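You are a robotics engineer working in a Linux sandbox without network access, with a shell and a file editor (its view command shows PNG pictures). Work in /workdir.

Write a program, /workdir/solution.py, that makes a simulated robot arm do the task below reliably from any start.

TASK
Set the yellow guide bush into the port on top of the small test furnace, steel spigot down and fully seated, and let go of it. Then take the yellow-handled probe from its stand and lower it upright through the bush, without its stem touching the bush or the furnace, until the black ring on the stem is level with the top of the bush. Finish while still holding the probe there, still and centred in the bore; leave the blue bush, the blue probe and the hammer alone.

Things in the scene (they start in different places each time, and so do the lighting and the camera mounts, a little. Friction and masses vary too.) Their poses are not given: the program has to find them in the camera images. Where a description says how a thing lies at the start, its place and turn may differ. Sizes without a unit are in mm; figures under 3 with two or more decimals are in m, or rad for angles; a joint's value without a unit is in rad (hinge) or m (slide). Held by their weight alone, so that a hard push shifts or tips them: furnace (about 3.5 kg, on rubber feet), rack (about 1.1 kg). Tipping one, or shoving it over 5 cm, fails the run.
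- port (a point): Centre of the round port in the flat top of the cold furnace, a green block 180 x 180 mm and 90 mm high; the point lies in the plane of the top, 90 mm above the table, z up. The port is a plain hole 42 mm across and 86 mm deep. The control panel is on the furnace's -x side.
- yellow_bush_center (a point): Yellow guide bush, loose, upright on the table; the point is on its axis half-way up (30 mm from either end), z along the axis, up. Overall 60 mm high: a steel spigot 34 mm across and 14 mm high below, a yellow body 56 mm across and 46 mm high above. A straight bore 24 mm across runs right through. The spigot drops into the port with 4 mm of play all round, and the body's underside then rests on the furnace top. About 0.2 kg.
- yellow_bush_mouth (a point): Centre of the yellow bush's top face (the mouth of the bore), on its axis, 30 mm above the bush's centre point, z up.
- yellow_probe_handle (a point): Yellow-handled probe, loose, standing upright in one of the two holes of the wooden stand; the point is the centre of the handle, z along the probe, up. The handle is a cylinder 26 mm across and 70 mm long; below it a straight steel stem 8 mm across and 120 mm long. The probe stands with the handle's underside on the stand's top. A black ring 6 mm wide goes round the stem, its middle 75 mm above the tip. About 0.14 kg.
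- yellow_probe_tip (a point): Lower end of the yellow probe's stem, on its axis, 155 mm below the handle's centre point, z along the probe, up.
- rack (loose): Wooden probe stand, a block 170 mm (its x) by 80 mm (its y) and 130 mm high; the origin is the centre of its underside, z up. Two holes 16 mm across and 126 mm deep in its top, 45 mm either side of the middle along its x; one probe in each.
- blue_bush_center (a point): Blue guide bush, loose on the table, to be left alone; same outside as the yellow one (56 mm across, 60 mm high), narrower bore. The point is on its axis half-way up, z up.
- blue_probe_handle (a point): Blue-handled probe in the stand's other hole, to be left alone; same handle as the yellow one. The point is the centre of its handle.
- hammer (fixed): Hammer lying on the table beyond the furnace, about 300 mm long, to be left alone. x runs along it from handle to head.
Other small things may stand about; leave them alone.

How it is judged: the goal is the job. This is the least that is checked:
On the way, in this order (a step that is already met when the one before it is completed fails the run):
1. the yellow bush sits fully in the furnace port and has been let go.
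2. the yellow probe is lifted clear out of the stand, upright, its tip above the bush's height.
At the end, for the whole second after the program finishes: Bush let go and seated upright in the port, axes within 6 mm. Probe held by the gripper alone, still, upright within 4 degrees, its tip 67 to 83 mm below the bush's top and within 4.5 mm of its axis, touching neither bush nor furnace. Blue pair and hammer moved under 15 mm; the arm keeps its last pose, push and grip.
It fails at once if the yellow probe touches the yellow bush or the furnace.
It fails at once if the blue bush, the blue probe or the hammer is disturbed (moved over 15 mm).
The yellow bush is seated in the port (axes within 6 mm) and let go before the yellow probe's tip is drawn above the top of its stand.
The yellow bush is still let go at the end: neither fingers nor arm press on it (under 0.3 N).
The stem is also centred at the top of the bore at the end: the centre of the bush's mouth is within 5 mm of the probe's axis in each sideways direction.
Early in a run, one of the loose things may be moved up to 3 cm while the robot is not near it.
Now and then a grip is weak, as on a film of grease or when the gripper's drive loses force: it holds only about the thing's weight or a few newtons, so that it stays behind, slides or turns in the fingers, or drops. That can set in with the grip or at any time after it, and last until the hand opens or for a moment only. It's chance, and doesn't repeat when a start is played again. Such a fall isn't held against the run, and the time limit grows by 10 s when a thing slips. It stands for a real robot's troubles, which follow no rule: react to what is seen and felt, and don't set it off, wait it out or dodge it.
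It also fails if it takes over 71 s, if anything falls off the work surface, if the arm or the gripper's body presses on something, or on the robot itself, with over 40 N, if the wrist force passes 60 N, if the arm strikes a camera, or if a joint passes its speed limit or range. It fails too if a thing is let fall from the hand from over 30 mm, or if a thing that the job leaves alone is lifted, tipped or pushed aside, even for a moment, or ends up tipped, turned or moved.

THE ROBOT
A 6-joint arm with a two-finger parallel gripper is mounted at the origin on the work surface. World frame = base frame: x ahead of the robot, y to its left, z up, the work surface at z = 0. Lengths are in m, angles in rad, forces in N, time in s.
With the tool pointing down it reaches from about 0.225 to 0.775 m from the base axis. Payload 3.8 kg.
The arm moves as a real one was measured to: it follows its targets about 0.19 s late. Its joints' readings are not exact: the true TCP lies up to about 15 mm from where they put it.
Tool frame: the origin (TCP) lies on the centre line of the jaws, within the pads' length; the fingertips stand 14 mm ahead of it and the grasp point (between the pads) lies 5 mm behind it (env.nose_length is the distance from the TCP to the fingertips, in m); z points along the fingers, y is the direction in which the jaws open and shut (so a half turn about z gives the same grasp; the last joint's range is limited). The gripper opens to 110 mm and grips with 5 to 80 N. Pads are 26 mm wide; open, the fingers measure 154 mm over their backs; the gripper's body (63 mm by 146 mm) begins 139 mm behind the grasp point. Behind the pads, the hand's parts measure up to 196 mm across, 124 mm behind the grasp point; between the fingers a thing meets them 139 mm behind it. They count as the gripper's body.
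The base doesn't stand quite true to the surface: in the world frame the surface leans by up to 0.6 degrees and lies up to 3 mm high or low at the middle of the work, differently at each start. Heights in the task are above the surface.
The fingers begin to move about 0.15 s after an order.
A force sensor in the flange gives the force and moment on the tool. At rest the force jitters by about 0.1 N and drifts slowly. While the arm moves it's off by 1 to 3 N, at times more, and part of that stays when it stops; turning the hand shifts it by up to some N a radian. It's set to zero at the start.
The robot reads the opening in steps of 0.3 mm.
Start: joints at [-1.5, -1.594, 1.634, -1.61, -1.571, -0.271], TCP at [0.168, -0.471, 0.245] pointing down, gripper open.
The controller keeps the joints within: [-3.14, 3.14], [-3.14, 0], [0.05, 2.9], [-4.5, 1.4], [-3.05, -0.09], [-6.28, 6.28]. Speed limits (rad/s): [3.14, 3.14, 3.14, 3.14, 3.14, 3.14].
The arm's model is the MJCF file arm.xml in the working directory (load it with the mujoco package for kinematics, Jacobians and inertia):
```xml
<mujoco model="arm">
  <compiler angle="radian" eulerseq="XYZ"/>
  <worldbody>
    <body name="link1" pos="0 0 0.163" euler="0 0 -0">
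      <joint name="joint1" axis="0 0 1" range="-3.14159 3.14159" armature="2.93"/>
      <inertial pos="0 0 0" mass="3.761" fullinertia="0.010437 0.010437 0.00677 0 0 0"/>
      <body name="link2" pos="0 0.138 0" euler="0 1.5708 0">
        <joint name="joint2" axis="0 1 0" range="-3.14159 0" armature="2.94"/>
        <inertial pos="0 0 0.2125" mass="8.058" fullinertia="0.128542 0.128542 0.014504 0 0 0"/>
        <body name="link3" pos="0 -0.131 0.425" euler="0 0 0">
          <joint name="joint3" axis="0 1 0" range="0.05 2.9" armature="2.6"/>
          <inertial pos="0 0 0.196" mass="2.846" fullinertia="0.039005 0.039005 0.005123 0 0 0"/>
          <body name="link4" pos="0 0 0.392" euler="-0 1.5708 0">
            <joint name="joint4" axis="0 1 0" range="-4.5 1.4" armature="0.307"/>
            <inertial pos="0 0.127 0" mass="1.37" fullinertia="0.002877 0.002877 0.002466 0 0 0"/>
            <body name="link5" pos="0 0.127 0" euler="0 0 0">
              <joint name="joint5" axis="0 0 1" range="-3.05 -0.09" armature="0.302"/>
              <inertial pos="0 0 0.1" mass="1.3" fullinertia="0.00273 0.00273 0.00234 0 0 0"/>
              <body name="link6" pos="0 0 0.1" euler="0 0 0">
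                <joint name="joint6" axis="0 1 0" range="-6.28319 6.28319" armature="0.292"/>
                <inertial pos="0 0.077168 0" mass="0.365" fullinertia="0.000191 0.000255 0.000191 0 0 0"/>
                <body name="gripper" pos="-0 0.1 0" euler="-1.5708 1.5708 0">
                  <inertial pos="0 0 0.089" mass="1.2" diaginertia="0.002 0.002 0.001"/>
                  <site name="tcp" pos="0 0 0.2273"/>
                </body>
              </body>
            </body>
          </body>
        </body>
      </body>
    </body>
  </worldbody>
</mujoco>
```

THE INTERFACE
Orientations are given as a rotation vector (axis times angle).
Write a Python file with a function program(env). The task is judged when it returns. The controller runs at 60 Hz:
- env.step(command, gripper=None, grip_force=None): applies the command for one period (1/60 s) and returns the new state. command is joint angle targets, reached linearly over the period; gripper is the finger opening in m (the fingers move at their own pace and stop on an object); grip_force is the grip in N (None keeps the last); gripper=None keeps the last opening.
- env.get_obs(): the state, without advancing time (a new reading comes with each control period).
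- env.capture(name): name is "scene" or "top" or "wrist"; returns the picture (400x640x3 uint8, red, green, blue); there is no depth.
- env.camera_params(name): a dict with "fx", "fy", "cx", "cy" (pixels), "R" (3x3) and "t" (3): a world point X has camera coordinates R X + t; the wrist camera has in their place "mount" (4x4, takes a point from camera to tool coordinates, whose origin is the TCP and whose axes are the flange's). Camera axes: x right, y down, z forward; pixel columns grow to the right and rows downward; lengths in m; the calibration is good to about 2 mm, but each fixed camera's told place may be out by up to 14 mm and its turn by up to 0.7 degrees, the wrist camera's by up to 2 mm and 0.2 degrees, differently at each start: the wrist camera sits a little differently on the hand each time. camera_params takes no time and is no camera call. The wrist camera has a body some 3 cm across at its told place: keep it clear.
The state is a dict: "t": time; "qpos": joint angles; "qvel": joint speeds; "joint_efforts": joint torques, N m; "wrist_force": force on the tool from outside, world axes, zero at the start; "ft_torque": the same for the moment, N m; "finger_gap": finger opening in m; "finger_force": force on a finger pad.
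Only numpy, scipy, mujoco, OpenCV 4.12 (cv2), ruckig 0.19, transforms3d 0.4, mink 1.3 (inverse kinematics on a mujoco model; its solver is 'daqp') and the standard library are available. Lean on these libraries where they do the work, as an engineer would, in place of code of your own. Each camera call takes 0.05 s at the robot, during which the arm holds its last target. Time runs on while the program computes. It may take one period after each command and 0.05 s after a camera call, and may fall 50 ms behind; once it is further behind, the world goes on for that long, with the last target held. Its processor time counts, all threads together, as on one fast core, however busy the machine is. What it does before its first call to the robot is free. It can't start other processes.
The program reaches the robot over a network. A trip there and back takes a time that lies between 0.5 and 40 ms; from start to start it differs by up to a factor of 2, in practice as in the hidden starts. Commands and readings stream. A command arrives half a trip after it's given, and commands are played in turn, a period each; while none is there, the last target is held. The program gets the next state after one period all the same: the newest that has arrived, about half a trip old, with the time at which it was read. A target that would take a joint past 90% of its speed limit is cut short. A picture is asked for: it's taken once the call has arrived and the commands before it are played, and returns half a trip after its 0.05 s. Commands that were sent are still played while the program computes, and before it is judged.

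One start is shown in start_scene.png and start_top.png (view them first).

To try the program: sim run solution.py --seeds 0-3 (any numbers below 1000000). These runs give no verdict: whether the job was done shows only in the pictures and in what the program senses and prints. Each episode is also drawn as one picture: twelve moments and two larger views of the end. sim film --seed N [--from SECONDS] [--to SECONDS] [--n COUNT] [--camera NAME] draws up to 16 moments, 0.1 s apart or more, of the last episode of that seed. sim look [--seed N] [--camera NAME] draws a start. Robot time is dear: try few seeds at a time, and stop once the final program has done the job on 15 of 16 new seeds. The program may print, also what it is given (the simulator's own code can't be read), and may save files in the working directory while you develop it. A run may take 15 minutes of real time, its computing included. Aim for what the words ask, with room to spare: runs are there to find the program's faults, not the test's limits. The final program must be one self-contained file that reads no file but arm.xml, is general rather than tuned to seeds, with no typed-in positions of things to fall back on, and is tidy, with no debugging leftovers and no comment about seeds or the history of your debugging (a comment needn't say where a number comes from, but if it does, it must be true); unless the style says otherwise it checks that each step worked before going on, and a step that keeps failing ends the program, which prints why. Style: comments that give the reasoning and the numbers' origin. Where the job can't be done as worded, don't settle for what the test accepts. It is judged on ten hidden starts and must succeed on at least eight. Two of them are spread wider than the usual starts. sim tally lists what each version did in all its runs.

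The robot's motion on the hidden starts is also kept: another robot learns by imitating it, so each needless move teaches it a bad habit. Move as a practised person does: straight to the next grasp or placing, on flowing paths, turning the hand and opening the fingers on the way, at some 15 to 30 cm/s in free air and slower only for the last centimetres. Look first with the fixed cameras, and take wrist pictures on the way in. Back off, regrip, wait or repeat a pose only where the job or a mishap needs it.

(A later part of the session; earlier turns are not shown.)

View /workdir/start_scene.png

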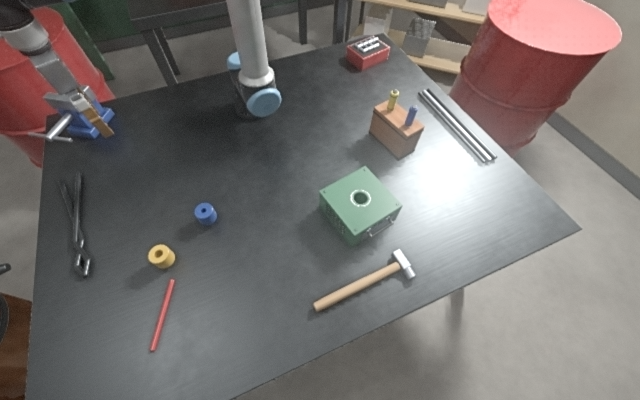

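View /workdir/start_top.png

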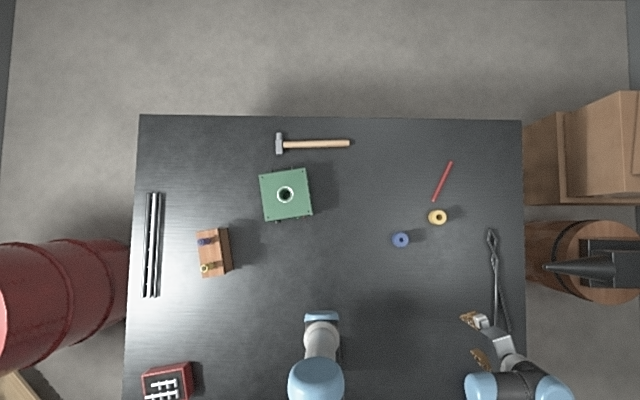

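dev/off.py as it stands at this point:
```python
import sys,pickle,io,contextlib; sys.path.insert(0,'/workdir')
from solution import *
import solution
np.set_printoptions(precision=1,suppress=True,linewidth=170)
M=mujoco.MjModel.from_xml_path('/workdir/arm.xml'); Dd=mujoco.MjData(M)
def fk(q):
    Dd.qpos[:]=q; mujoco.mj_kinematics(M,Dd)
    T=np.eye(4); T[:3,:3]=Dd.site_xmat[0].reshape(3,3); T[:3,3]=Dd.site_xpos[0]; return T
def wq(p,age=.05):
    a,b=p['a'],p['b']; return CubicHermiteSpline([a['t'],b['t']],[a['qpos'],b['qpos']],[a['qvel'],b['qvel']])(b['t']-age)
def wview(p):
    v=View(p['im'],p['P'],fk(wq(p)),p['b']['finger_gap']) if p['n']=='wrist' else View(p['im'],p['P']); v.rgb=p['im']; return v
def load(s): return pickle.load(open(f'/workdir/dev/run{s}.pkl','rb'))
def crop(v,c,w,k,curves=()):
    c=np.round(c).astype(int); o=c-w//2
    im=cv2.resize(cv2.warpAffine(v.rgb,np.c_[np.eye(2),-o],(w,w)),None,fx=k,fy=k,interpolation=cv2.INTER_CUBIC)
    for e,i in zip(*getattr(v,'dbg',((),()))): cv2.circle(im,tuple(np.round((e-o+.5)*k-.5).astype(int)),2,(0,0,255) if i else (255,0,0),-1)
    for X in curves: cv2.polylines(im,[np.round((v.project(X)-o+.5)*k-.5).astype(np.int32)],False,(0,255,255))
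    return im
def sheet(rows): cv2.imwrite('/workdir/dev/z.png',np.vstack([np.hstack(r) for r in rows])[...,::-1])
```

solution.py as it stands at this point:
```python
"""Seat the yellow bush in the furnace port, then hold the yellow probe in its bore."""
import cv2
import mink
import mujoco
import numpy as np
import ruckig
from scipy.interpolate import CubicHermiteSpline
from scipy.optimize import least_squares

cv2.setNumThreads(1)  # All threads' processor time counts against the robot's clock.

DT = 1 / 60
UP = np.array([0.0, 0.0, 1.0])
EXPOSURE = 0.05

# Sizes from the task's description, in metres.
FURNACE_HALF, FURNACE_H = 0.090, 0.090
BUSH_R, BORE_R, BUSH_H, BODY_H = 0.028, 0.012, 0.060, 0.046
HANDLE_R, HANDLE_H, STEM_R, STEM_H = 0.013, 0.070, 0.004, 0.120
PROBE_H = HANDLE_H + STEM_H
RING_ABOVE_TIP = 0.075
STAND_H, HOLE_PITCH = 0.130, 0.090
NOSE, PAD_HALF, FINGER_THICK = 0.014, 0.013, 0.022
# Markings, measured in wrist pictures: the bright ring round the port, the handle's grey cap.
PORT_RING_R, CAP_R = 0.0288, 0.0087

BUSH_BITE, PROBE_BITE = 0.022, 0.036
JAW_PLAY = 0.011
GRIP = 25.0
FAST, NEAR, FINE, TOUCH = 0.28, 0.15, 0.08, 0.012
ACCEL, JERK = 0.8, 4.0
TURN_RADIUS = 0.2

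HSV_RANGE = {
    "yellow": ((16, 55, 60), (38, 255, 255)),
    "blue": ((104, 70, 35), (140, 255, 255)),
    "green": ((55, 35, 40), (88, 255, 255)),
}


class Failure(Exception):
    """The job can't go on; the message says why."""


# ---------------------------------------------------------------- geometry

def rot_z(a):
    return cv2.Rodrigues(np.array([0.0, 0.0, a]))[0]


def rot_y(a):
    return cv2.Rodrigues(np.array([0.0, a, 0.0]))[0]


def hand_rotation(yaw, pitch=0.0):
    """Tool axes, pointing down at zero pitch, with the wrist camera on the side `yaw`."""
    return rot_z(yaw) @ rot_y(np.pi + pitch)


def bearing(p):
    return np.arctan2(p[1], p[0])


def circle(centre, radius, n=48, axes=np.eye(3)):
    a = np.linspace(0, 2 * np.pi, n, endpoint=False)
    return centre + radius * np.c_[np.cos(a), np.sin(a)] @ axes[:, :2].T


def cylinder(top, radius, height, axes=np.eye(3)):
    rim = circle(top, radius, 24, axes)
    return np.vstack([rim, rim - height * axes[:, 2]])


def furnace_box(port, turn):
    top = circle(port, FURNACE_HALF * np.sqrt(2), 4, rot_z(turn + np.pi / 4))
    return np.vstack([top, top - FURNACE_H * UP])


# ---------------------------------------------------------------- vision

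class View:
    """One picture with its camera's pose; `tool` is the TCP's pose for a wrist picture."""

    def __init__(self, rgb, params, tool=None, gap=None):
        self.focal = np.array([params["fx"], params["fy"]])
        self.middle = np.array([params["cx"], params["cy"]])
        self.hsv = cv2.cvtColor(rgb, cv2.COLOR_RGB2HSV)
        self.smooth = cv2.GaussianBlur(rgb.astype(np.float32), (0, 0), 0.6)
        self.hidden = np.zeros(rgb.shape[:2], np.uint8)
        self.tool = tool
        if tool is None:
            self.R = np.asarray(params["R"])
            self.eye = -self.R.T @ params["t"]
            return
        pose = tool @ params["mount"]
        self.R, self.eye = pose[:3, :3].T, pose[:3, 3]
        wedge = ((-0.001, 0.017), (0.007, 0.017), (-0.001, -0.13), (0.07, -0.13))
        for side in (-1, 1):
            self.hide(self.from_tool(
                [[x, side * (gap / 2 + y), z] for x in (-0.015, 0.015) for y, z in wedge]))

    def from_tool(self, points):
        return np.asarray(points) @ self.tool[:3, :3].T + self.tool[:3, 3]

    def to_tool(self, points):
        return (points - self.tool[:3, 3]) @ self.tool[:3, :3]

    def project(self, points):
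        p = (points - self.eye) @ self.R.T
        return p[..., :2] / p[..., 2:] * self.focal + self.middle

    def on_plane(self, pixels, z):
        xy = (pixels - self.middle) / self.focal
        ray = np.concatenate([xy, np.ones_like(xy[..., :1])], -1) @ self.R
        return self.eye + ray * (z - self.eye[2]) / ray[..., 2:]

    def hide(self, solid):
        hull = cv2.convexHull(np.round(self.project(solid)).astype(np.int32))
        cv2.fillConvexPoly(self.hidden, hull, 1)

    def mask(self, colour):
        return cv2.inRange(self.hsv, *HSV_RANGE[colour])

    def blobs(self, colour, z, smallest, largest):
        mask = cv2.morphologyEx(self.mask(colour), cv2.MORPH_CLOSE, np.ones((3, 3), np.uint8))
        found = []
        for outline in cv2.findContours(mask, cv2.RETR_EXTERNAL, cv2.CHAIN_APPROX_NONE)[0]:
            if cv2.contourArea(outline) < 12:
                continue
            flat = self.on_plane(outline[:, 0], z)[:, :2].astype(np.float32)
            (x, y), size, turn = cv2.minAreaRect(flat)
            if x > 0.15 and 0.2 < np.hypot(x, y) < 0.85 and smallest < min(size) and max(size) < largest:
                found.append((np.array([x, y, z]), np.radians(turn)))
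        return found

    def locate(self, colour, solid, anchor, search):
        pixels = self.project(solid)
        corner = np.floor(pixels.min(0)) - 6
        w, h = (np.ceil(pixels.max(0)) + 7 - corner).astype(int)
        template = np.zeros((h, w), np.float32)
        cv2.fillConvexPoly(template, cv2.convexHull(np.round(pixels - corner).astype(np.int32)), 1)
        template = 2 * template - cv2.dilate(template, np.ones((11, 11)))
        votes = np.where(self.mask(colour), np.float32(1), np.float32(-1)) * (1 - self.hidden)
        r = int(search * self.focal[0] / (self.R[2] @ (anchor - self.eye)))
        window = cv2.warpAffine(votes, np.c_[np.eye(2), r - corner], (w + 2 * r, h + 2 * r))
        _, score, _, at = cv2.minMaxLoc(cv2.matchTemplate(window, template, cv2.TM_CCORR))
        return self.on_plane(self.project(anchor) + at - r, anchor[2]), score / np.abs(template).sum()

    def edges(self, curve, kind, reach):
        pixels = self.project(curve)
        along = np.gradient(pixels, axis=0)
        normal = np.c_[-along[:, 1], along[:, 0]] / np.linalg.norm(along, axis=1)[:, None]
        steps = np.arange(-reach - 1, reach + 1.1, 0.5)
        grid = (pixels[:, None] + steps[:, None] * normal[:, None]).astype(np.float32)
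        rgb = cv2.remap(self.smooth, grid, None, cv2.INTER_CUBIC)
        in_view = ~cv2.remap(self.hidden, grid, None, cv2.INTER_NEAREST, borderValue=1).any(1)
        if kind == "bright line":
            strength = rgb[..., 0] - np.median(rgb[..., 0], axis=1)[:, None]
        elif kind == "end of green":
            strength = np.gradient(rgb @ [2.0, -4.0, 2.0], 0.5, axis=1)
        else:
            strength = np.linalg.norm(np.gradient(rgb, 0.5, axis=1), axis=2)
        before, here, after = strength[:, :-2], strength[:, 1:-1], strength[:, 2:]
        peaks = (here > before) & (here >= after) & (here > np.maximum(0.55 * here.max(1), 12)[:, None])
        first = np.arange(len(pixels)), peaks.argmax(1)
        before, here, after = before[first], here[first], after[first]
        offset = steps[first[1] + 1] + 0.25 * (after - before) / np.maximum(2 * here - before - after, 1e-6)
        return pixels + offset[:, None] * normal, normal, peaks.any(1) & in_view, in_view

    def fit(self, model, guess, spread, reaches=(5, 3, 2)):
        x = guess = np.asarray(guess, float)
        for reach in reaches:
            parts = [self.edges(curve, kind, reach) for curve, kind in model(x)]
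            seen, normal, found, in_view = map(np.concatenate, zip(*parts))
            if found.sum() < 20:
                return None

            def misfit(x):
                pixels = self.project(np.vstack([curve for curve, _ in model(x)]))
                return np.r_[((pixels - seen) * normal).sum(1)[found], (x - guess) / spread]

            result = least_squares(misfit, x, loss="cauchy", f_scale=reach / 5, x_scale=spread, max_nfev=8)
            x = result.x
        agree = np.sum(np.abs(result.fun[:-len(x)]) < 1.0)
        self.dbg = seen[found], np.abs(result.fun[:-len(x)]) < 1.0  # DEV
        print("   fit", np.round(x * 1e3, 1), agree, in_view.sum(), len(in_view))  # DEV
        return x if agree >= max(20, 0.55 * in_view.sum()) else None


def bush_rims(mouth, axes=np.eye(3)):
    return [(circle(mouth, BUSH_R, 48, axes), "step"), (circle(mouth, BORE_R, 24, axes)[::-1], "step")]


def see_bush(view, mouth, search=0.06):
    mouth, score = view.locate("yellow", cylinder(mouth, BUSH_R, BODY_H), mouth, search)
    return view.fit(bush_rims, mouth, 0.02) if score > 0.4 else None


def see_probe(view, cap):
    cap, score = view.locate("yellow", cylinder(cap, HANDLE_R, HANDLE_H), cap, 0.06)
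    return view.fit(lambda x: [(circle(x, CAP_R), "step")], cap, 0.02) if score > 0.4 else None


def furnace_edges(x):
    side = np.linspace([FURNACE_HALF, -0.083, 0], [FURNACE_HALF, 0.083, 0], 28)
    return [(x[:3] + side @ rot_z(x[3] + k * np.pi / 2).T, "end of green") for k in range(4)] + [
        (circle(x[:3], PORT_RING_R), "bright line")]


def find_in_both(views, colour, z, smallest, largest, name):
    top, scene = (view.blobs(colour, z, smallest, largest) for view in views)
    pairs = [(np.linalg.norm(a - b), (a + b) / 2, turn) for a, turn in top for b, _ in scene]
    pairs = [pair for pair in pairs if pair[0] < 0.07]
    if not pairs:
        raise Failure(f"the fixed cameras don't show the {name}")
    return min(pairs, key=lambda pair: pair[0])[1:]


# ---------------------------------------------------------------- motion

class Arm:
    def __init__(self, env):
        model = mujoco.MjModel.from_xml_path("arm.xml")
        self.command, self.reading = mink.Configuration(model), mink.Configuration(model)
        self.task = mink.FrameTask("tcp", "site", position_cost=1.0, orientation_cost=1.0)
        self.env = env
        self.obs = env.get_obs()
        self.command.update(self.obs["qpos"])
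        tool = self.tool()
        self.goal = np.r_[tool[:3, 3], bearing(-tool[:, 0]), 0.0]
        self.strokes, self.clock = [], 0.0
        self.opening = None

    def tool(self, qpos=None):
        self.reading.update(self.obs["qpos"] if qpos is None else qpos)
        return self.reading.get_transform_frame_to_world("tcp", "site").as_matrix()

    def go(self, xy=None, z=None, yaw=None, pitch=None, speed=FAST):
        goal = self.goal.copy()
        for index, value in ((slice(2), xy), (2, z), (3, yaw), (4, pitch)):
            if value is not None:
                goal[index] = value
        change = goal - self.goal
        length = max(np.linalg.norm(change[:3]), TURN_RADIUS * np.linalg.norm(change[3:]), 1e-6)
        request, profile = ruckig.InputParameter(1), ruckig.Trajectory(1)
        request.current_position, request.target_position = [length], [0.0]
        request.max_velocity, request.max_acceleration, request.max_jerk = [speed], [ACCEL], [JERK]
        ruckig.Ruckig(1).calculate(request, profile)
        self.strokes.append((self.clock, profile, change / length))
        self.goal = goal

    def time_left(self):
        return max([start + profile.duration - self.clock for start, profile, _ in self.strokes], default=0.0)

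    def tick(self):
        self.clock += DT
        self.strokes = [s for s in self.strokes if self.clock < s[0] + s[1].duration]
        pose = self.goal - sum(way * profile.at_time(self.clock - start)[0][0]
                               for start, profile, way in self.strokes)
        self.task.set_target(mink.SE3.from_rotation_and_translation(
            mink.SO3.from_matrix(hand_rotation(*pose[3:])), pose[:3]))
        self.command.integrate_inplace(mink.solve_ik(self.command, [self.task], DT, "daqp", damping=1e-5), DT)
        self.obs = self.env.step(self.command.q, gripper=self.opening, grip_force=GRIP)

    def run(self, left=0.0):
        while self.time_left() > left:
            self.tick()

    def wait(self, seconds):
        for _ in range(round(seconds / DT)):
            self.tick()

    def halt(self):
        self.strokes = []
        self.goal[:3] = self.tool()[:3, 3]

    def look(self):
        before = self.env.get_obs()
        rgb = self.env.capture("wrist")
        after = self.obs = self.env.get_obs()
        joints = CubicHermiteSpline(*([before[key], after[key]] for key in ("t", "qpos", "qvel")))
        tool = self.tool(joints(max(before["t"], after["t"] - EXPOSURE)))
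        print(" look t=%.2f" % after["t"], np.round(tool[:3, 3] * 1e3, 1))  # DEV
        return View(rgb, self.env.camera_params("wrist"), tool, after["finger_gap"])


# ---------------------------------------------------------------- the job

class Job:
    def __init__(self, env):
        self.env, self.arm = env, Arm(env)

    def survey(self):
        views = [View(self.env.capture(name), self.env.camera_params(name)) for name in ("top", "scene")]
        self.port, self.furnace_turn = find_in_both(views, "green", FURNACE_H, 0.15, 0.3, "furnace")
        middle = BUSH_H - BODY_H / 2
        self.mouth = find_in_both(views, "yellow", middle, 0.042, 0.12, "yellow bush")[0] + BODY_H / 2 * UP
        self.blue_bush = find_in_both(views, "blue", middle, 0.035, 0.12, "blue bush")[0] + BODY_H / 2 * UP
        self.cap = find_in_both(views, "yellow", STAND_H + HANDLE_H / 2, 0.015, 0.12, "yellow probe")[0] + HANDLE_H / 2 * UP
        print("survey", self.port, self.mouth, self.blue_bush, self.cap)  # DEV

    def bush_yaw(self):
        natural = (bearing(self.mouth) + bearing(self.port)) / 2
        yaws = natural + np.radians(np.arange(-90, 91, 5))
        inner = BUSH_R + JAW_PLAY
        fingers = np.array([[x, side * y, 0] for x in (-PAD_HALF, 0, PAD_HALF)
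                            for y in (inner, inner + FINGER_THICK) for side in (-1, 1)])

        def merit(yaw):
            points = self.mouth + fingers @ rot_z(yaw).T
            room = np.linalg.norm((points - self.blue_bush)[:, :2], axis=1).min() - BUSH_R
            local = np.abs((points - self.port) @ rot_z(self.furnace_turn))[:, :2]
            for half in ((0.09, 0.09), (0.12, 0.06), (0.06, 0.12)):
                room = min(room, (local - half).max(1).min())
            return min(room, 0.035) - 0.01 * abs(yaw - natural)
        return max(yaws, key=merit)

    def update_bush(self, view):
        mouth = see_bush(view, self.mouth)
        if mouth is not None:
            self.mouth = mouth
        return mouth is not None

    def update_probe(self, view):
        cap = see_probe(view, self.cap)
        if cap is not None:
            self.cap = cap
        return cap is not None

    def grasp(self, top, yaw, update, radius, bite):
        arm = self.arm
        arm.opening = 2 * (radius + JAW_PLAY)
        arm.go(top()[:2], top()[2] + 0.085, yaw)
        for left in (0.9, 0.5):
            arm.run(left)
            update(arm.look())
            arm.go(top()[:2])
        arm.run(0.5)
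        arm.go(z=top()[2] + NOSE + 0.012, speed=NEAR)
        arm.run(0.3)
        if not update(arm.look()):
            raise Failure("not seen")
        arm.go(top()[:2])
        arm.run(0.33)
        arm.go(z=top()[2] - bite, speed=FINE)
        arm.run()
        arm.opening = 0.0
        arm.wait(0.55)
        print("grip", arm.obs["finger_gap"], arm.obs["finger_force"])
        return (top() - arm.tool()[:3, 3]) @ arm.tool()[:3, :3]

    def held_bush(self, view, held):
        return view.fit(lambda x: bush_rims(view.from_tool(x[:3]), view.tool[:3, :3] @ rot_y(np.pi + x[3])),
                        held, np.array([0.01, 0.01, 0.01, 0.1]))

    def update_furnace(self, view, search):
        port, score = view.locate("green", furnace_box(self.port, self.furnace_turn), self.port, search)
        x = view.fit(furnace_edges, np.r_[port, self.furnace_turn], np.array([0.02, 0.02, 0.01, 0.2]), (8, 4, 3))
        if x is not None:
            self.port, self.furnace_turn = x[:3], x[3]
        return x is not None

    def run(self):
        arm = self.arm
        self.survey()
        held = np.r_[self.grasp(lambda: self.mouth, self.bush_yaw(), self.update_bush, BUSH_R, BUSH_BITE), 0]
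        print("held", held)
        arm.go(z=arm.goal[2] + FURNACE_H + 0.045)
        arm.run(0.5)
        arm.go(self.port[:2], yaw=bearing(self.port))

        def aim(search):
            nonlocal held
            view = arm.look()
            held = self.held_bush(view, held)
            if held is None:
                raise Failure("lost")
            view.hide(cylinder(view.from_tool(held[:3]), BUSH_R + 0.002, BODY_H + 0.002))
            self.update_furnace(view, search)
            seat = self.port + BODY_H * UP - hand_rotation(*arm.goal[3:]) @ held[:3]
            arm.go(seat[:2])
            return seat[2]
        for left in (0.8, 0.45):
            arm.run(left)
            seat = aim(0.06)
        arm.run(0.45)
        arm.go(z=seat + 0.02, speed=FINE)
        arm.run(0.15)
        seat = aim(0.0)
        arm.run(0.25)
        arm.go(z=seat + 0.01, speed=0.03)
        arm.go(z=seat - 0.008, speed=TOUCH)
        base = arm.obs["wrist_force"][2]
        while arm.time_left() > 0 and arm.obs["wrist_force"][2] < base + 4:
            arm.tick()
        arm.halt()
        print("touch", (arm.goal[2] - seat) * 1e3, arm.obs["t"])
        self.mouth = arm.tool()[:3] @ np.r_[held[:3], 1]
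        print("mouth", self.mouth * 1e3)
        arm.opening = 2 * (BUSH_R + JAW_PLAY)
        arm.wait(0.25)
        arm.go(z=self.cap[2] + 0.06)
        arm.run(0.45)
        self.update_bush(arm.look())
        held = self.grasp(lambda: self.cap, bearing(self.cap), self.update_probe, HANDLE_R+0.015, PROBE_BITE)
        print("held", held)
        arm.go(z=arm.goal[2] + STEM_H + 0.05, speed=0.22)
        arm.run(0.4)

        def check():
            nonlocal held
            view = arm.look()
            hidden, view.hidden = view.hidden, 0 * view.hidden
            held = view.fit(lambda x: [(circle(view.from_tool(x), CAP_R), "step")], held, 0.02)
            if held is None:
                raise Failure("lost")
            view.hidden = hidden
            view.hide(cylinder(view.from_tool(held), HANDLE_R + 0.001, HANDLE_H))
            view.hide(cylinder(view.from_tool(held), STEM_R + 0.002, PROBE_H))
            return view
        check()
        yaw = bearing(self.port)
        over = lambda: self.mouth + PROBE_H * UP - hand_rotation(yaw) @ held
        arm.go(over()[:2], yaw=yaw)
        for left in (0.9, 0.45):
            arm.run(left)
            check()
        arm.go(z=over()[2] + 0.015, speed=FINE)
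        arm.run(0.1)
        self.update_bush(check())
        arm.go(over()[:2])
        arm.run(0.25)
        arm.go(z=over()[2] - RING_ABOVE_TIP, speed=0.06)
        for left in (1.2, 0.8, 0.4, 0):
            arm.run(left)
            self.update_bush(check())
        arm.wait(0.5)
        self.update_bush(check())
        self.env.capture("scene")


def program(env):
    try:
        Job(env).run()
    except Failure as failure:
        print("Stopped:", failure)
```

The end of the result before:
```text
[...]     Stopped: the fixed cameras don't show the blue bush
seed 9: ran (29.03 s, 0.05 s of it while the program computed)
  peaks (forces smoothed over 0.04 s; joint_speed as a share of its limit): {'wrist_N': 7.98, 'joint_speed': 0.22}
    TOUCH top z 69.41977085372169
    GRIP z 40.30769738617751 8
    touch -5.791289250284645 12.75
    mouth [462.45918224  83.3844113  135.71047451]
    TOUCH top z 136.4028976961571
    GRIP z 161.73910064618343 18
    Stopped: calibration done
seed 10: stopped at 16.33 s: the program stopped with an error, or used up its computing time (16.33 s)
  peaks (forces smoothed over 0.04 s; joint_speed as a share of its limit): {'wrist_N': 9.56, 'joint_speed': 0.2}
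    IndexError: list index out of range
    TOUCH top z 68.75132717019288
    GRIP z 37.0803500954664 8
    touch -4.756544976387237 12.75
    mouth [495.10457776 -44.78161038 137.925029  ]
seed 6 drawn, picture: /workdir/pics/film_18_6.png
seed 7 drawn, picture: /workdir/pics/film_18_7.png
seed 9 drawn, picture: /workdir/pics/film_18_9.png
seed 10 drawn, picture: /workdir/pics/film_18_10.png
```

```bash
cd /workdir/dev; grep -vE "^ +(File|Trace|\^|~)" cal.txt | cut -c1-110 | head -150; cat > t3.py <<'E'
from off import *
rows=[]
for s in(6,7,8,10):
    P=load(s)['pics']; row=[]
    for p in P[:2]:
        v=wview(p); m=np.dstack([v.mask('yellow'),v.mask('yellow')|v.mask('green'),v.mask('blue')])
        row+=[p['im'][80:330,130:500],m[80:330,130:500]]
    rows.append(row)
sheet(rows)
E
python t3.py
```

View /workdir/dev/z.png

```text
seed 6: stopped at 16.71 s: the program stopped with an error, or used up its computing time (16.71 s)
  peaks (forces smoothed over 0.04 s; joint_speed as a share of its limit): {'wrist_N': 4.68, 'joint_speed': 0
  printed:
        try: _program(env)
        Job(env).run()
        held = self.grasp(lambda: self.cap, bearing(self.cap), self.update_probe, HANDLE_R+0.015, PROBE_BITE)
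        B=[b[0]-Y for b in v.blobs('blue',.165,.012,.12) if np.linalg.norm(b[0]-Y)<.13][0]; a=bearing(B)
    IndexError: list index out of range
    survey [0.48807804 0.07151837 0.09      ] [ 0.57571211 -0.33272637  0.06      ] [ 0.45594162 -0.24308423  
     look t=1.42 [ 370.2 -403.4  195.6]
       fit [ 578.9 -322.    63.8] 69 72 72
     look t=1.88 [ 473.7 -363.3  170.7]
       fit [ 577.4 -326.4   64.7] 69 72 72
     look t=2.43 [ 570.4 -328.4  146.7]
       fit [ 576.9 -328.9   64.6] 72 72 72
    TOUCH top z 70.13552821866358
     look t=6.81 [ 577.2 -329.1  143.3]
       fit [ 576.7 -329.    64.7] 59 59 72
     look t=6.87 [ 577.1 -329.1  146. ]
       fit [ 576.8 -329.    65.2] 60 60 72
     look t=7.42 [ 577.  -329.2  129.8]
       fit [ 576.8 -329.1   64.1] 71 72 72
    grip 0.053738 24.98606235962214
    GRIP z 42.456913945597 8
    held [ 1.24280236e-04  5.84455035e-05 -2.16417969e-02  0.00000000e+00]
     look t=10.70 [ 531.  -118.8  177.2]
       fit [ -0.   -0.3 -22.5  26.3] 38 52 72
       fit [ 477.1   79.4  101.  1482.3] 42 64 160
     look t=11.11 [506.6 -21.8 177. ]
       fit [  0.1  -0.2 -22.2  34.7] 37 53 72
       fit [ 480.2   79.   100.3 1497.6] 91 98 160
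     look t=11.72 [480.7  76.4 158.5]
       fit [  1.3  -0.1 -20.4  21.7] 30 53 72
       fit [ 482.3   80.4  100.3 1499. ] 97 97 160
    touch -6.618599441722911 13.4
    mouth [482.17129697  80.3767089  139.70292575]
     look t=14.32 [483.9  80.6 167.3]
       fit [481.7  80.4 137.6] 52 72 72
     look t=15.24 [507.8 189.9 268.6]
       fit [547.3 436.1 179.7] 25 48 48
     look t=15.71 [531.1 299.4 277.4]
       fit [551.6 416.4 197.7] 44 48 48
     look t=16.27 [550.7 407.9 284.5]
       fit [554.7 407.1 202.5] 44 48 48
seed 7: stopped at 15.44 s: the program stopped with an error, or used up its computing time (15.44 s)
  peaks (forces smoothed over 0.04 s; joint_speed as a share of its limit): {'wrist_N': 5.86, 'joint_speed': 0
  printed:
        try: _program(env)
        Job(env).run()
        held = self.grasp(lambda: self.cap, bearing(self.cap), self.update_probe, HANDLE_R+0.015, PROBE_BITE)
        B=[b[0]-Y for b in v.blobs('blue',.165,.012,.12) if np.linalg.norm(b[0]-Y)<.13][0]; a=bearing(B)
    IndexError: list index out of range
    survey [0.48946385 0.12774539 0.09      ] [ 0.46206935 -0.21174275  0.06      ] [ 0.41752261 -0.28524694  
     look t=1.28 [ 300.9 -355.1  200.1]
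       fit [ 467.6 -203.3   55.1] 72 72 72
     look t=1.74 [ 384.  -280.   172.9]
       fit [ 468.2 -210.5   57.3] 72 72 72
     look t=2.30 [ 462.6 -214.4  146.9]
       fit [ 469.  -213.9   58.6] 67 72 72
    TOUCH top z 65.56132838562857
     look t=6.56 [ 469.3 -214.1  136.6]
       fit [ 468.6 -214.    58. ] 52 58 72
     look t=6.62 [ 469.3 -214.1  139.5]
       fit [ 468.8 -214.    58.2] 54 60 72
     look t=7.16 [ 469.  -214.2  124.7]
       fit [ 468.9 -214.    58.7] 68 72 72
    grip 0.053461 25.000294416887527
    GRIP z 36.959681893658946 8
    held [ 8.03143305e-05  2.05077146e-04 -2.17003224e-02  0.00000000e+00]
     look t=10.19 [478.7 -64.5 171.5]
       fit [ -0.5   1.  -23.2  -9.5] 38 52 72
       fit [ 504.5  142.3   97.3 1379.4] 87 99 160
     look t=10.61 [488.6  37.3 171.6]
       fit [  0.2   0.9 -21.5  15.7] 38 52 72
       fit [ 507.   143.8   97.  1378.7] 110 127 160
     look t=11.19 [506.9 139.4 154.9]
       fit [ -0.4   0.9 -23.2  -8.8] 38 52 72
       fit [ 509.   141.9   97.2 1381. ] 91 98 160
    touch -3.3226306664035503 12.575
    mouth [508.93001023 141.8340332  139.91980175]
     look t=13.52 [509.2 140.9 168.8]
       fit [508.  141.4 137.1] 56 72 72
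     look t=14.06 [512.  162.1 257.5]
       fit [538.1 370.8 211. ] 45 48 48
     look t=14.52 [524.7 259.6 273.2]
       fit [538.2 372.  204.2] 45 48 48
     look t=15.07 [537.5 364.4 284.2]
       fit [542.1 367.7 209.8] 47 48 48
seed 8: ran (1.41 s)
  peaks (forces smoothed over 0.04 s; joint_speed as a share of its limit): {'wrist_N': 0.03, 'joint_speed': 0
  printed:
    Stopped: the fixed cameras don't show the blue bush
seed 9: ran (29.03 s, 0.05 s of it while the program computed)
  peaks (forces smoothed over 0.04 s; joint_speed as a share of its limit): {'wrist_N': 7.98, 'joint_speed': 0
  printed:
    survey [0.47267725 0.08489678 0.09      ] [ 0.37730218 -0.4239254   0.06      ] [ 0.60102442 -0.27137373  
     look t=0.67 [ 189.2 -466.6  234.8]
       fit [ 380.1 -427.3   59.8] 72 72 72
     look t=1.12 [ 279.7 -449.7  192.7]
       fit [ 365.8 -410.4   61.1] 72 72 72
     look t=1.76 [ 365.4 -414.5  146.5]
       fit [ 364.8 -412.9   61.8] 68 72 72
    TOUCH top z 69.41977085372169
     look t=5.87 [ 364.9 -413.3  140. ]
       fit [ 364.6 -413.4   62. ] 56 59 72
     look t=5.92 [ 364.9 -413.2  142.9]
       fit [ 364.8 -413.7   62.8] 55 59 72
     look t=6.47 [ 365.  -413.9  127.9]
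       fit [ 364.7 -413.5   61.9] 67 72 72
    grip 0.053738 24.941371436660233
    GRIP z 40.30769738617751 8
    held [ 0.0001444   0.00011577 -0.0216229   0.        ]
     look t=10.12 [ 432.9 -103.2  174.8]
       fit [  0.4  -0.3 -22.4  15.5] 42 53 72
       fit [458.   87.1  92.8 257.5] 82 103 160
     look t=10.53 [448.8  -7.9 174.8]
       fit [  0.3  -0.4 -22.8   9.9] 38 53 72
       fit [460.6  84.1  95.  249. ] 111 118 160
     look t=11.18 [460.4  83.2 152.5]
       fit [  0.5  -0.5 -22.    9.1] 37 53 72
       fit [462.6  83.4  95.5 247.7] 88 95 160
    touch -5.791289250284645 12.75
    mouth [462.45918224  83.3844113  135.71047451]
     look t=13.69 [463.4  83.9 165.9]
       fit [462.9  83.4 135.8] 66 72 72
     look t=14.64 [495.9 200.5 269.2]
       fit [542.8 415.3 203.4] 34 48 48
     look t=15.10 [519.3 307.4 277.3]
       fit [544.1 411.7 200.9] 39 48 48
     look t=15.66 [542.3 405.  284.4]
       fit [544.1 407.4 194.7] 48 48 48
    TOUCH top z 136.4028976961571
     look t=22.18 [504.4 387.1 272.3]
       fit [545.4 409.1 197.3] 46 48 48
     look t=22.47 [505.  387.8 279.3]
       fit [545.4 409.5 196.3] 47 48 48
     look t=23.01 [539.3 406.3 260.9]
       fit [545.1 407.7 197.6] 48 48 48
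    grip 0.023545 24.99989904032617
    GRIP z 161.73910064618343 18
    held [ 9.30450979e-06 -9.13348209e-08 -3.58508468e-02]
     look t=25.52 [545.7 408.  256.3]
       fit [ -4.6  -1.6 -50.1] 30 48 48
     look t=26.43 [517.3 300.6 332. ]
       fit [ -5.4  -1.7 -51.4] 31 48 48
     look t=26.94 [483.9 176.6 331.9]
       fit [ -3.8  -1.5 -48.6] 33 48 48
     look t=27.68 [458.3  84.8 303. ]
       fit [ -4.2  -1.6 -49.3] 32 48 48
       fit [463.8  83.5 133.8] 54 61 72
```

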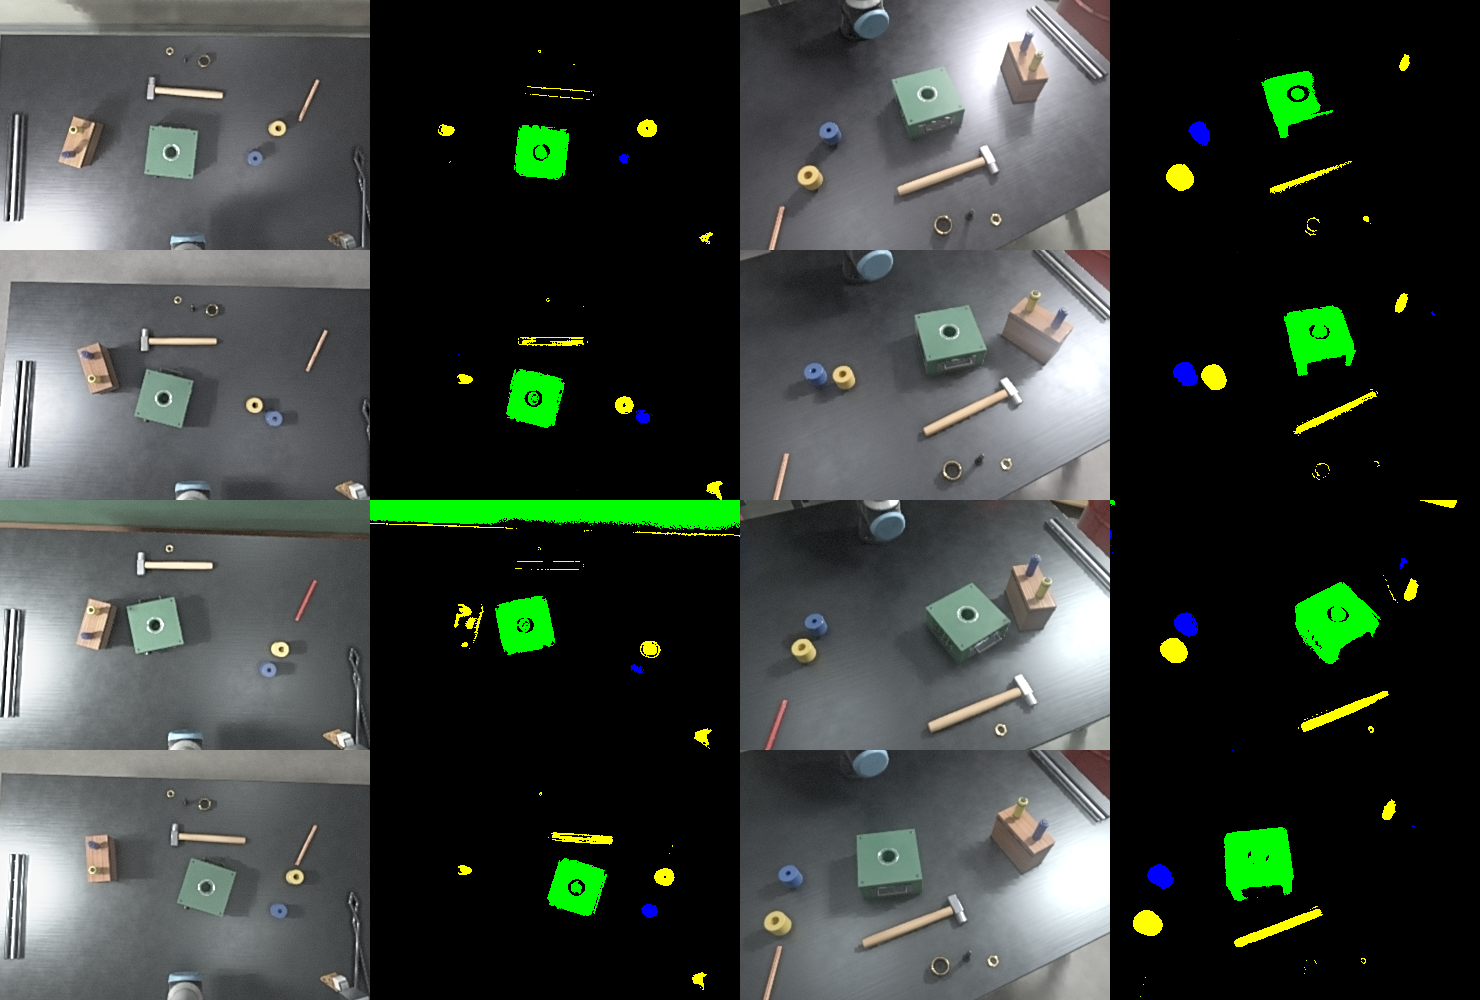

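```bash
cd /workdir; python - <<'E'
s=open('solution.py').read()
def rep(a,b):
    global s
    assert s.count(a)==1,a
    s=s.replace(a,b)
def between(a,b,new):
    global s
    i=s.index(a); j=s.index(b,i) if b else len(s); s=s[:i]+new+s[j:]
between('# Markings, measured','HSV_RANGE','''PORT_RING_R = 0.0288
BUSH_SEEN_R, BORE_SEEN_R = 0.0275, 0.0117
CAP_R, CAP_H = 0.0083, 0.002
GROOVE_DEPTHS = (0.010, 0.062)

BUSH_BITE, PROBE_BITE = 0.022, 0.038
BUSH_OPENING, PROBE_OPENING = 0.078, 0.066
GRIP = 25.0
FAST, NEAR, FINE, TOUCH = 0.28, 0.16, 0.08, 0.012
ACCEL, JERK = 0.8, 4.0
TURN_RADIUS = 0.2
ATTEMPTS = 4

''')
rep('"blue": ((104, 70, 35)','"blue": ((100, 42, 35)')
rep('"green": ((55, 35, 40)','"green": ((52, 28, 40)')
rep('''

# ---------------------------------------------------------------- geometry
''','''

class Mishap(Exception):
    """A step went wrong in a way that another attempt may mend."""


# ---------------------------------------------------------------- geometry
''')
between('    def __init__(self, rgb, params, tool','    def from_tool','''    def __init__(self, rgb, params, tool=None):
        self.focal = np.array([params["fx"], params["fy"]])
        self.middle = np.array([params["cx"], params["cy"]])
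        self.tool = tool
        if tool is None:
            self.R = np.asarray(params["R"])
            self.eye = -self.R.T @ params["t"]
        else:
            pose = tool @ params["mount"]
            self.R, self.eye = pose[:3, :3].T, pose[:3, 3]
        # Table and floor are grey, so the near-grey pixels give the light's colour cast.
        sample = rgb[::8, ::8].reshape(-1, 3).astype(np.float32)
        cast = sample[sample.min(1) > 0.8 * sample.max(1)].sum(0) + 1
        self.hsv = cv2.cvtColor(cv2.transform(rgb, np.diag(cast.mean() / cast)), cv2.COLOR_RGB2HSV)
        self.smooth = cv2.GaussianBlur(rgb.astype(np.float32), (0, 0), 0.6)
        self.hidden = np.zeros(rgb.shape[:2], np.uint8)

''')
rep('''    def mask(self''','''    def hide_fingers(self, gap):
        wedge = ((-0.001, 0.017), (0.007, 0.017), (-0.001, -0.13), (0.07, -0.13))
        for side in (-1, 1):
            self.hide(self.from_tool(
                [[x, side * (gap / 2 + y), z] for x in (-0.015, 0.015) for y, z in wedge]))

    def mask(self''')
rep('''        elif kind == "end of green"''','''        elif kind == "dark line":
            light = 80 * np.log(np.abs(rgb[..., 1]) + 15)
            strength = np.median(light, axis=1)[:, None] - light
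        elif kind == "end of dark":
            strength = np.gradient(150 * np.log(np.abs(rgb[..., 1]) + 30), 0.5, axis=1)
        elif kind == "end of green"''')
between('def bush_rims','def furnace_edges','''def arc(view, centre, radius, axes, start, stop, n):
    """Part of a circle, its ends in degrees from the point that faces the camera."""
    a = bearing((view.eye - centre) @ axes) + np.radians(np.linspace(start, stop, n))
    return centre + radius * np.c_[np.cos(a), np.sin(a)] @ axes[:, :2].T


def bush_edges(view, mouth, axes=np.eye(3)):
    return [(circle(mouth, BUSH_SEEN_R, 48, axes), "step"),
            (circle(mouth, BORE_SEEN_R, 24, axes)[::-1], "step")]


def held_bush_edges(view, mouth, axes):
    lower_rim = arc(view, mouth - BODY_H * axes[:, 2], BUSH_SEEN_R, axes, -65, 65, 16)
    return bush_edges(view, mouth, axes) + [(lower_rim, "step")]


def handle_edges(view, top, axes=np.eye(3)):
    axis = axes[:, 2]
    return [(arc(view, top, CAP_R, axes, -85, 85, 14), "end of dark"),
            (arc(view, top + CAP_H * axis, CAP_R, axes, 95, 265, 14), "end of dark")] + [
        (arc(view, top - depth * axis, HANDLE_R, axes, -60, 60, 14), "dark line") for depth in GROOVE_DEPTHS]


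def held_probe_edges(view, top, axes):
    end = arc(view, top - PROBE_H * axes[:, 2], STEM_R, axes, -90, 90, 9)
    along = np.linspace(0.01, 0.06, 5)[:, None] * axes[:, 2]
    return handle_edges(view, top, axes) + [(np.vstack([end[0] + along[::-1], end, end[-1] + along]), "step")]


def bush_solids(mouth, axes=np.eye(3)):
    return [cylinder(mouth, BUSH_R + 0.001, BODY_H, axes), cylinder(mouth, 0.018, BUSH_H, axes)]


def probe_solids(top, axes=np.eye(3)):
    return [cylinder(top, HANDLE_R + 0.001, HANDLE_H, axes), cylinder(top, STEM_R + 0.001, PROBE_H, axes)]


''')
between('def find_in_both','# ---------------------------------------------------------------- motion','''def find_in_both(views, colour, z, smallest, largest, name):
    top, scene = (view.blobs(colour, z, smallest, largest) for view in views)
    pairs = [(np.linalg.norm(a - b), a, b, turn) for a, turn in top for b, _ in scene]
    pairs = [pair for pair in pairs if pair[0] < 0.07]
    if not pairs:
        raise Failure(f"the fixed cameras don't show the {name}")
    return min(pairs, key=lambda pair: pair[0])[1:]


''')
open('solution.py','w').write(s)
E
cd dev; sed -i "s/v=View(p\['im'\],p\['P'\],fk(wq(p)),p\['b'\]\['finger_gap'\])/v=View(p['im'],p['P'],fk(wq(p)))/" off.py
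cat > t4.py <<'E'
from off import *
import solution as S
# bush radii with touch-measured heights
for s,xy,z,bite in((6,(.5768,-.329),70.1,27.7),(7,(.469,-.214),65.6,28.6),(9,(.3647,-.4135),69.4,29.1)):
    P=load(s)['pics']
    for i in(4,7):
        v=wview(P[i]); zz=z/1e3-.001; g,_=v.locate('yellow',cylinder(np.r_[xy,zz],.028,.046),np.r_[xy,zz],.02)
        v.fit(lambda x:[(circle(np.r_[x[:2],zz],x[2]),'step'),(circle(np.r_[x[:2],zz],x[3],24)[::-1],'step')],np.r_[g[:2],.0275,.012],.02)
    for i in(8,9,10):
        v=wview(P[i]); T=lambda x,d=0:v.from_tool([x[0],x[1],-bite/1e3+.001+d])
        v.fit(lambda x:[(circle(T(x),x[2]),'step'),(circle(T(x),x[3],24)[::-1],'step'),(arc(v,T(x,.046),x[4],np.eye(3),-65,65,16),'step')],np.r_[-.002,0,.0275,.012,.0275],.02)
    print()
P=load(9)['pics']; row=[]
for i in(18,19,20,21):
    v=wview(P[i])
    def m(x):
        S.CAP_R=x[4]; S.GROOVE_DEPTHS=x[5:7]
        ax=v.tool[:3,:3]@rot_y(np.pi)@cv2.Rodrigues(np.r_[x[2:4],0])[0]
        return held_probe_edges(v,v.from_tool([x[0],x[1],0])+.0437*ax[:,2],ax)
    x=v.fit(m,[-.002,-.001,0,0,.0083,.01,.062],np.array([.01,.01,.03,.03,.002,.01,.01]),(6,4,2,2)); row.append(crop(v,np.array([288,240]),120,4))
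sheet([row])
E
python t4.py
```

View /workdir/dev/z.png

```text
   fit [ 578.  -329.4   27.5   11.9] 72 72 72
   fit [ 578.3 -329.7   27.4   11.9] 72 72 72
   fit [-1.7 -0.3 27.4 12.3 27.3] 59 88 88
   fit [-1.5 -0.5 27.3 12.4 27.6] 57 88 88
   fit [-1.5 -0.3 27.1 12.3 27.7] 58 88 88

   fit [ 470.6 -213.4   27.4   11.9] 67 72 72
   fit [ 470.6 -213.4   27.4   11.9] 68 72 72
   fit [-2.6  0.7 27.1 11.9 27.1] 66 88 88
   fit [-2.4  0.6 27.2 12.3 27.3] 68 88 88
   fit [-2.4  0.6 27.1 12.2 27.3] 69 88 88

   fit [ 366.5 -414.    27.3   11.9] 68 72 72
   fit [ 366.4 -414.5   27.3   11.9] 68 72 72
   fit [-2.1 -0.6 27.2 12.1 27. ] 60 88 88
   fit [-2.1 -0.7 27.2 12.1 27.1] 70 88 88
   fit [-2.3 -0.7 27.1 12.  26.9] 64 88 88

   fit [-1.9 -0.8  2.7  1.4  8.6 12.3 64.3] 64 75 75
   fit [ -2.5  -1.    1.4 -11.8   8.6  12.   76.3] 56 75 75
   fit [ -2.5  -1.    0.6 -11.1   8.6  11.8  61.6] 62 75 75
   fit [ -2.5  -1.    0.2 -10.6   8.6  11.8  61.6] 57 75 75
```

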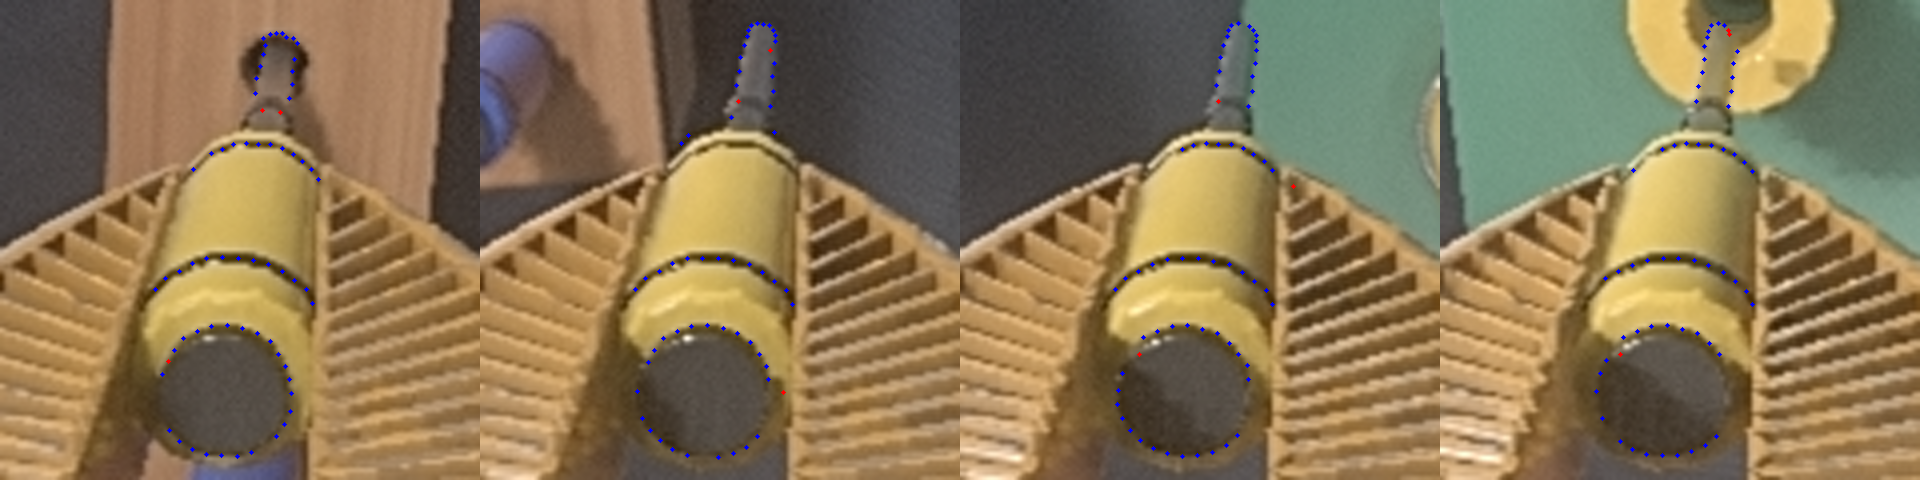

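```bash
cd /workdir; cat > dev/ed.py <<'E'
s=open('/workdir/solution.py').read()
def rep(a,b):
    global s
    assert s.count(a)==1,(s.count(a),a)
    s=s.replace(a,b)
def between(a,b,new):
    global s
    i=s.index(a); j=s.index(b,i) if b else len(s); s=s[:i]+new+s[j:]
def save(): open('/workdir/solution.py','w').write(s)
E
cd dev; python - <<'E'
from ed import *
between('''        if kind == "bright line"''','''        elif kind == "end of dark"''','''        if kind == "bright line":
            strength = cv2.morphologyEx(rgb[..., 0], cv2.MORPH_TOPHAT, np.ones((1, 13)))
        elif kind == "dark line":
            strength = cv2.morphologyEx(log_light, cv2.MORPH_BLACKHAT, np.ones((1, 9)))
''')
rep('np.gradient(150 * np.log(np.abs(rgb[..., 1]) + 30), 0.5, axis=1)','np.gradient(log_light, 0.5, axis=1)')
rep('''        if kind == "bright line"''','''        log_light = 150 * np.log(np.abs(rgb[..., 1]) + 30)
        if kind == "bright line"''')
rep('0.0275, 0.0117','0.0274, 0.0120'); rep('0.0083, 0.002','0.0086, 0.002'); rep('(0.010, 0.062)','(0.0118, 0.0616)')
save()
E
cat > t5.py <<'E'
from off import *
rows=[]
for s,h,I in((0,34,(12,13,14,15,18)),(1,38.9,(12,13,14,15,18)),(2,40.6,(12,13,14,15,18)),(3,34.2,(12,13,14,14,14)),(9,43.8,(18,19,20,21,21))):
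    P=load(s)['pics']; row=[]; print(s,h)
    for k,i in enumerate(I):
        v=wview(P[i])
        def m(x):
            ax=v.tool[:3,:3]@rot_y(np.pi)@cv2.Rodrigues(np.r_[x[4],x[3],0])[0]
            return (handle_edges if k in(0,4) else held_probe_edges)(v,v.from_tool([x[0],x[1],0])+x[2]*ax[:,2],ax)
        x=v.fit(m,[0,0,h/1e3,0,0],np.array([.01,.01,.01,.03,.03]),(5,3,2)); row.append(crop(v,np.array([288,240]),120,3))
    rows.append(row)
sheet(rows)
E
python t5.py
```

```text
0 34
   fit [-3.8 -1.1 44.2 -3.7 16.9] 35 56 56
   fit [ -1.1  -0.6  36.2 -16.    3.6] 58 75 75
   fit [ -0.9  -0.5  35.8 -16.8   5.3] 54 75 75
   fit [ -1.1  -0.6  36.4 -11.7   5.7] 57 75 75
   fit [ -0.7  -0.5  35.3 -17.8   5.6] 44 56 56
1 38.9
   fit [-2.4  1.2 39.8 -8.4 -0.7] 45 56 56
   fit [-2.2  1.2 39.3 -8.7 -3.3] 56 75 75
   fit [-2.2  1.2 39.3 -8.5 -3.3] 62 75 75
   fit [-2.   1.2 38.7 -9.4 -4.1] 65 75 75
   fit [-2.1  1.2 39.  -9.4 -3.2] 52 56 56
2 40.6
   fit [ -2.8  -0.4  43.8 -24.9   1.2] 45 56 56
   fit [ -2.8  -0.4  43.8 -24.4  -1.3] 63 75 75
   fit [ -2.7  -0.4  43.7 -24.3   0.6] 67 75 75
   fit [ -2.6  -0.4  43.3 -25.9  -1.7] 62 75 75
   fit [ -2.6  -0.3  43.3 -26.8   0.7] 48 56 56
3 34.2
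   fit [ -1.2  -0.3  36.8 -23.4  -2.3] 46 56 56
   fit [ -1.1  -0.1  36.5 -24.7  -1.8] 62 75 75
   fit [ -1.3  -0.8  37.  -23.6 -22.5] 55 75 75
   fit [ -1.3  -0.8  37.  -23.6 -22.5] 55 75 75
   fit [ -1.4  -0.2  37.5 -20.   -3.5] 44 56 56
9 43.8
   fit [-2.8 -1.  44.4 -9.   1.1] 49 56 56
   fit [ -2.8  -1.1  44.4 -10.5   1.5] 61 75 75
   fit [ -2.5  -1.   43.6 -11.4   0.6] 63 75 75
   fit [ -2.5  -1.   43.7 -10.9  -0. ] 61 75 75
   fit [ -2.5  -1.   43.9 -10.1   1.4] 46 56 56
```

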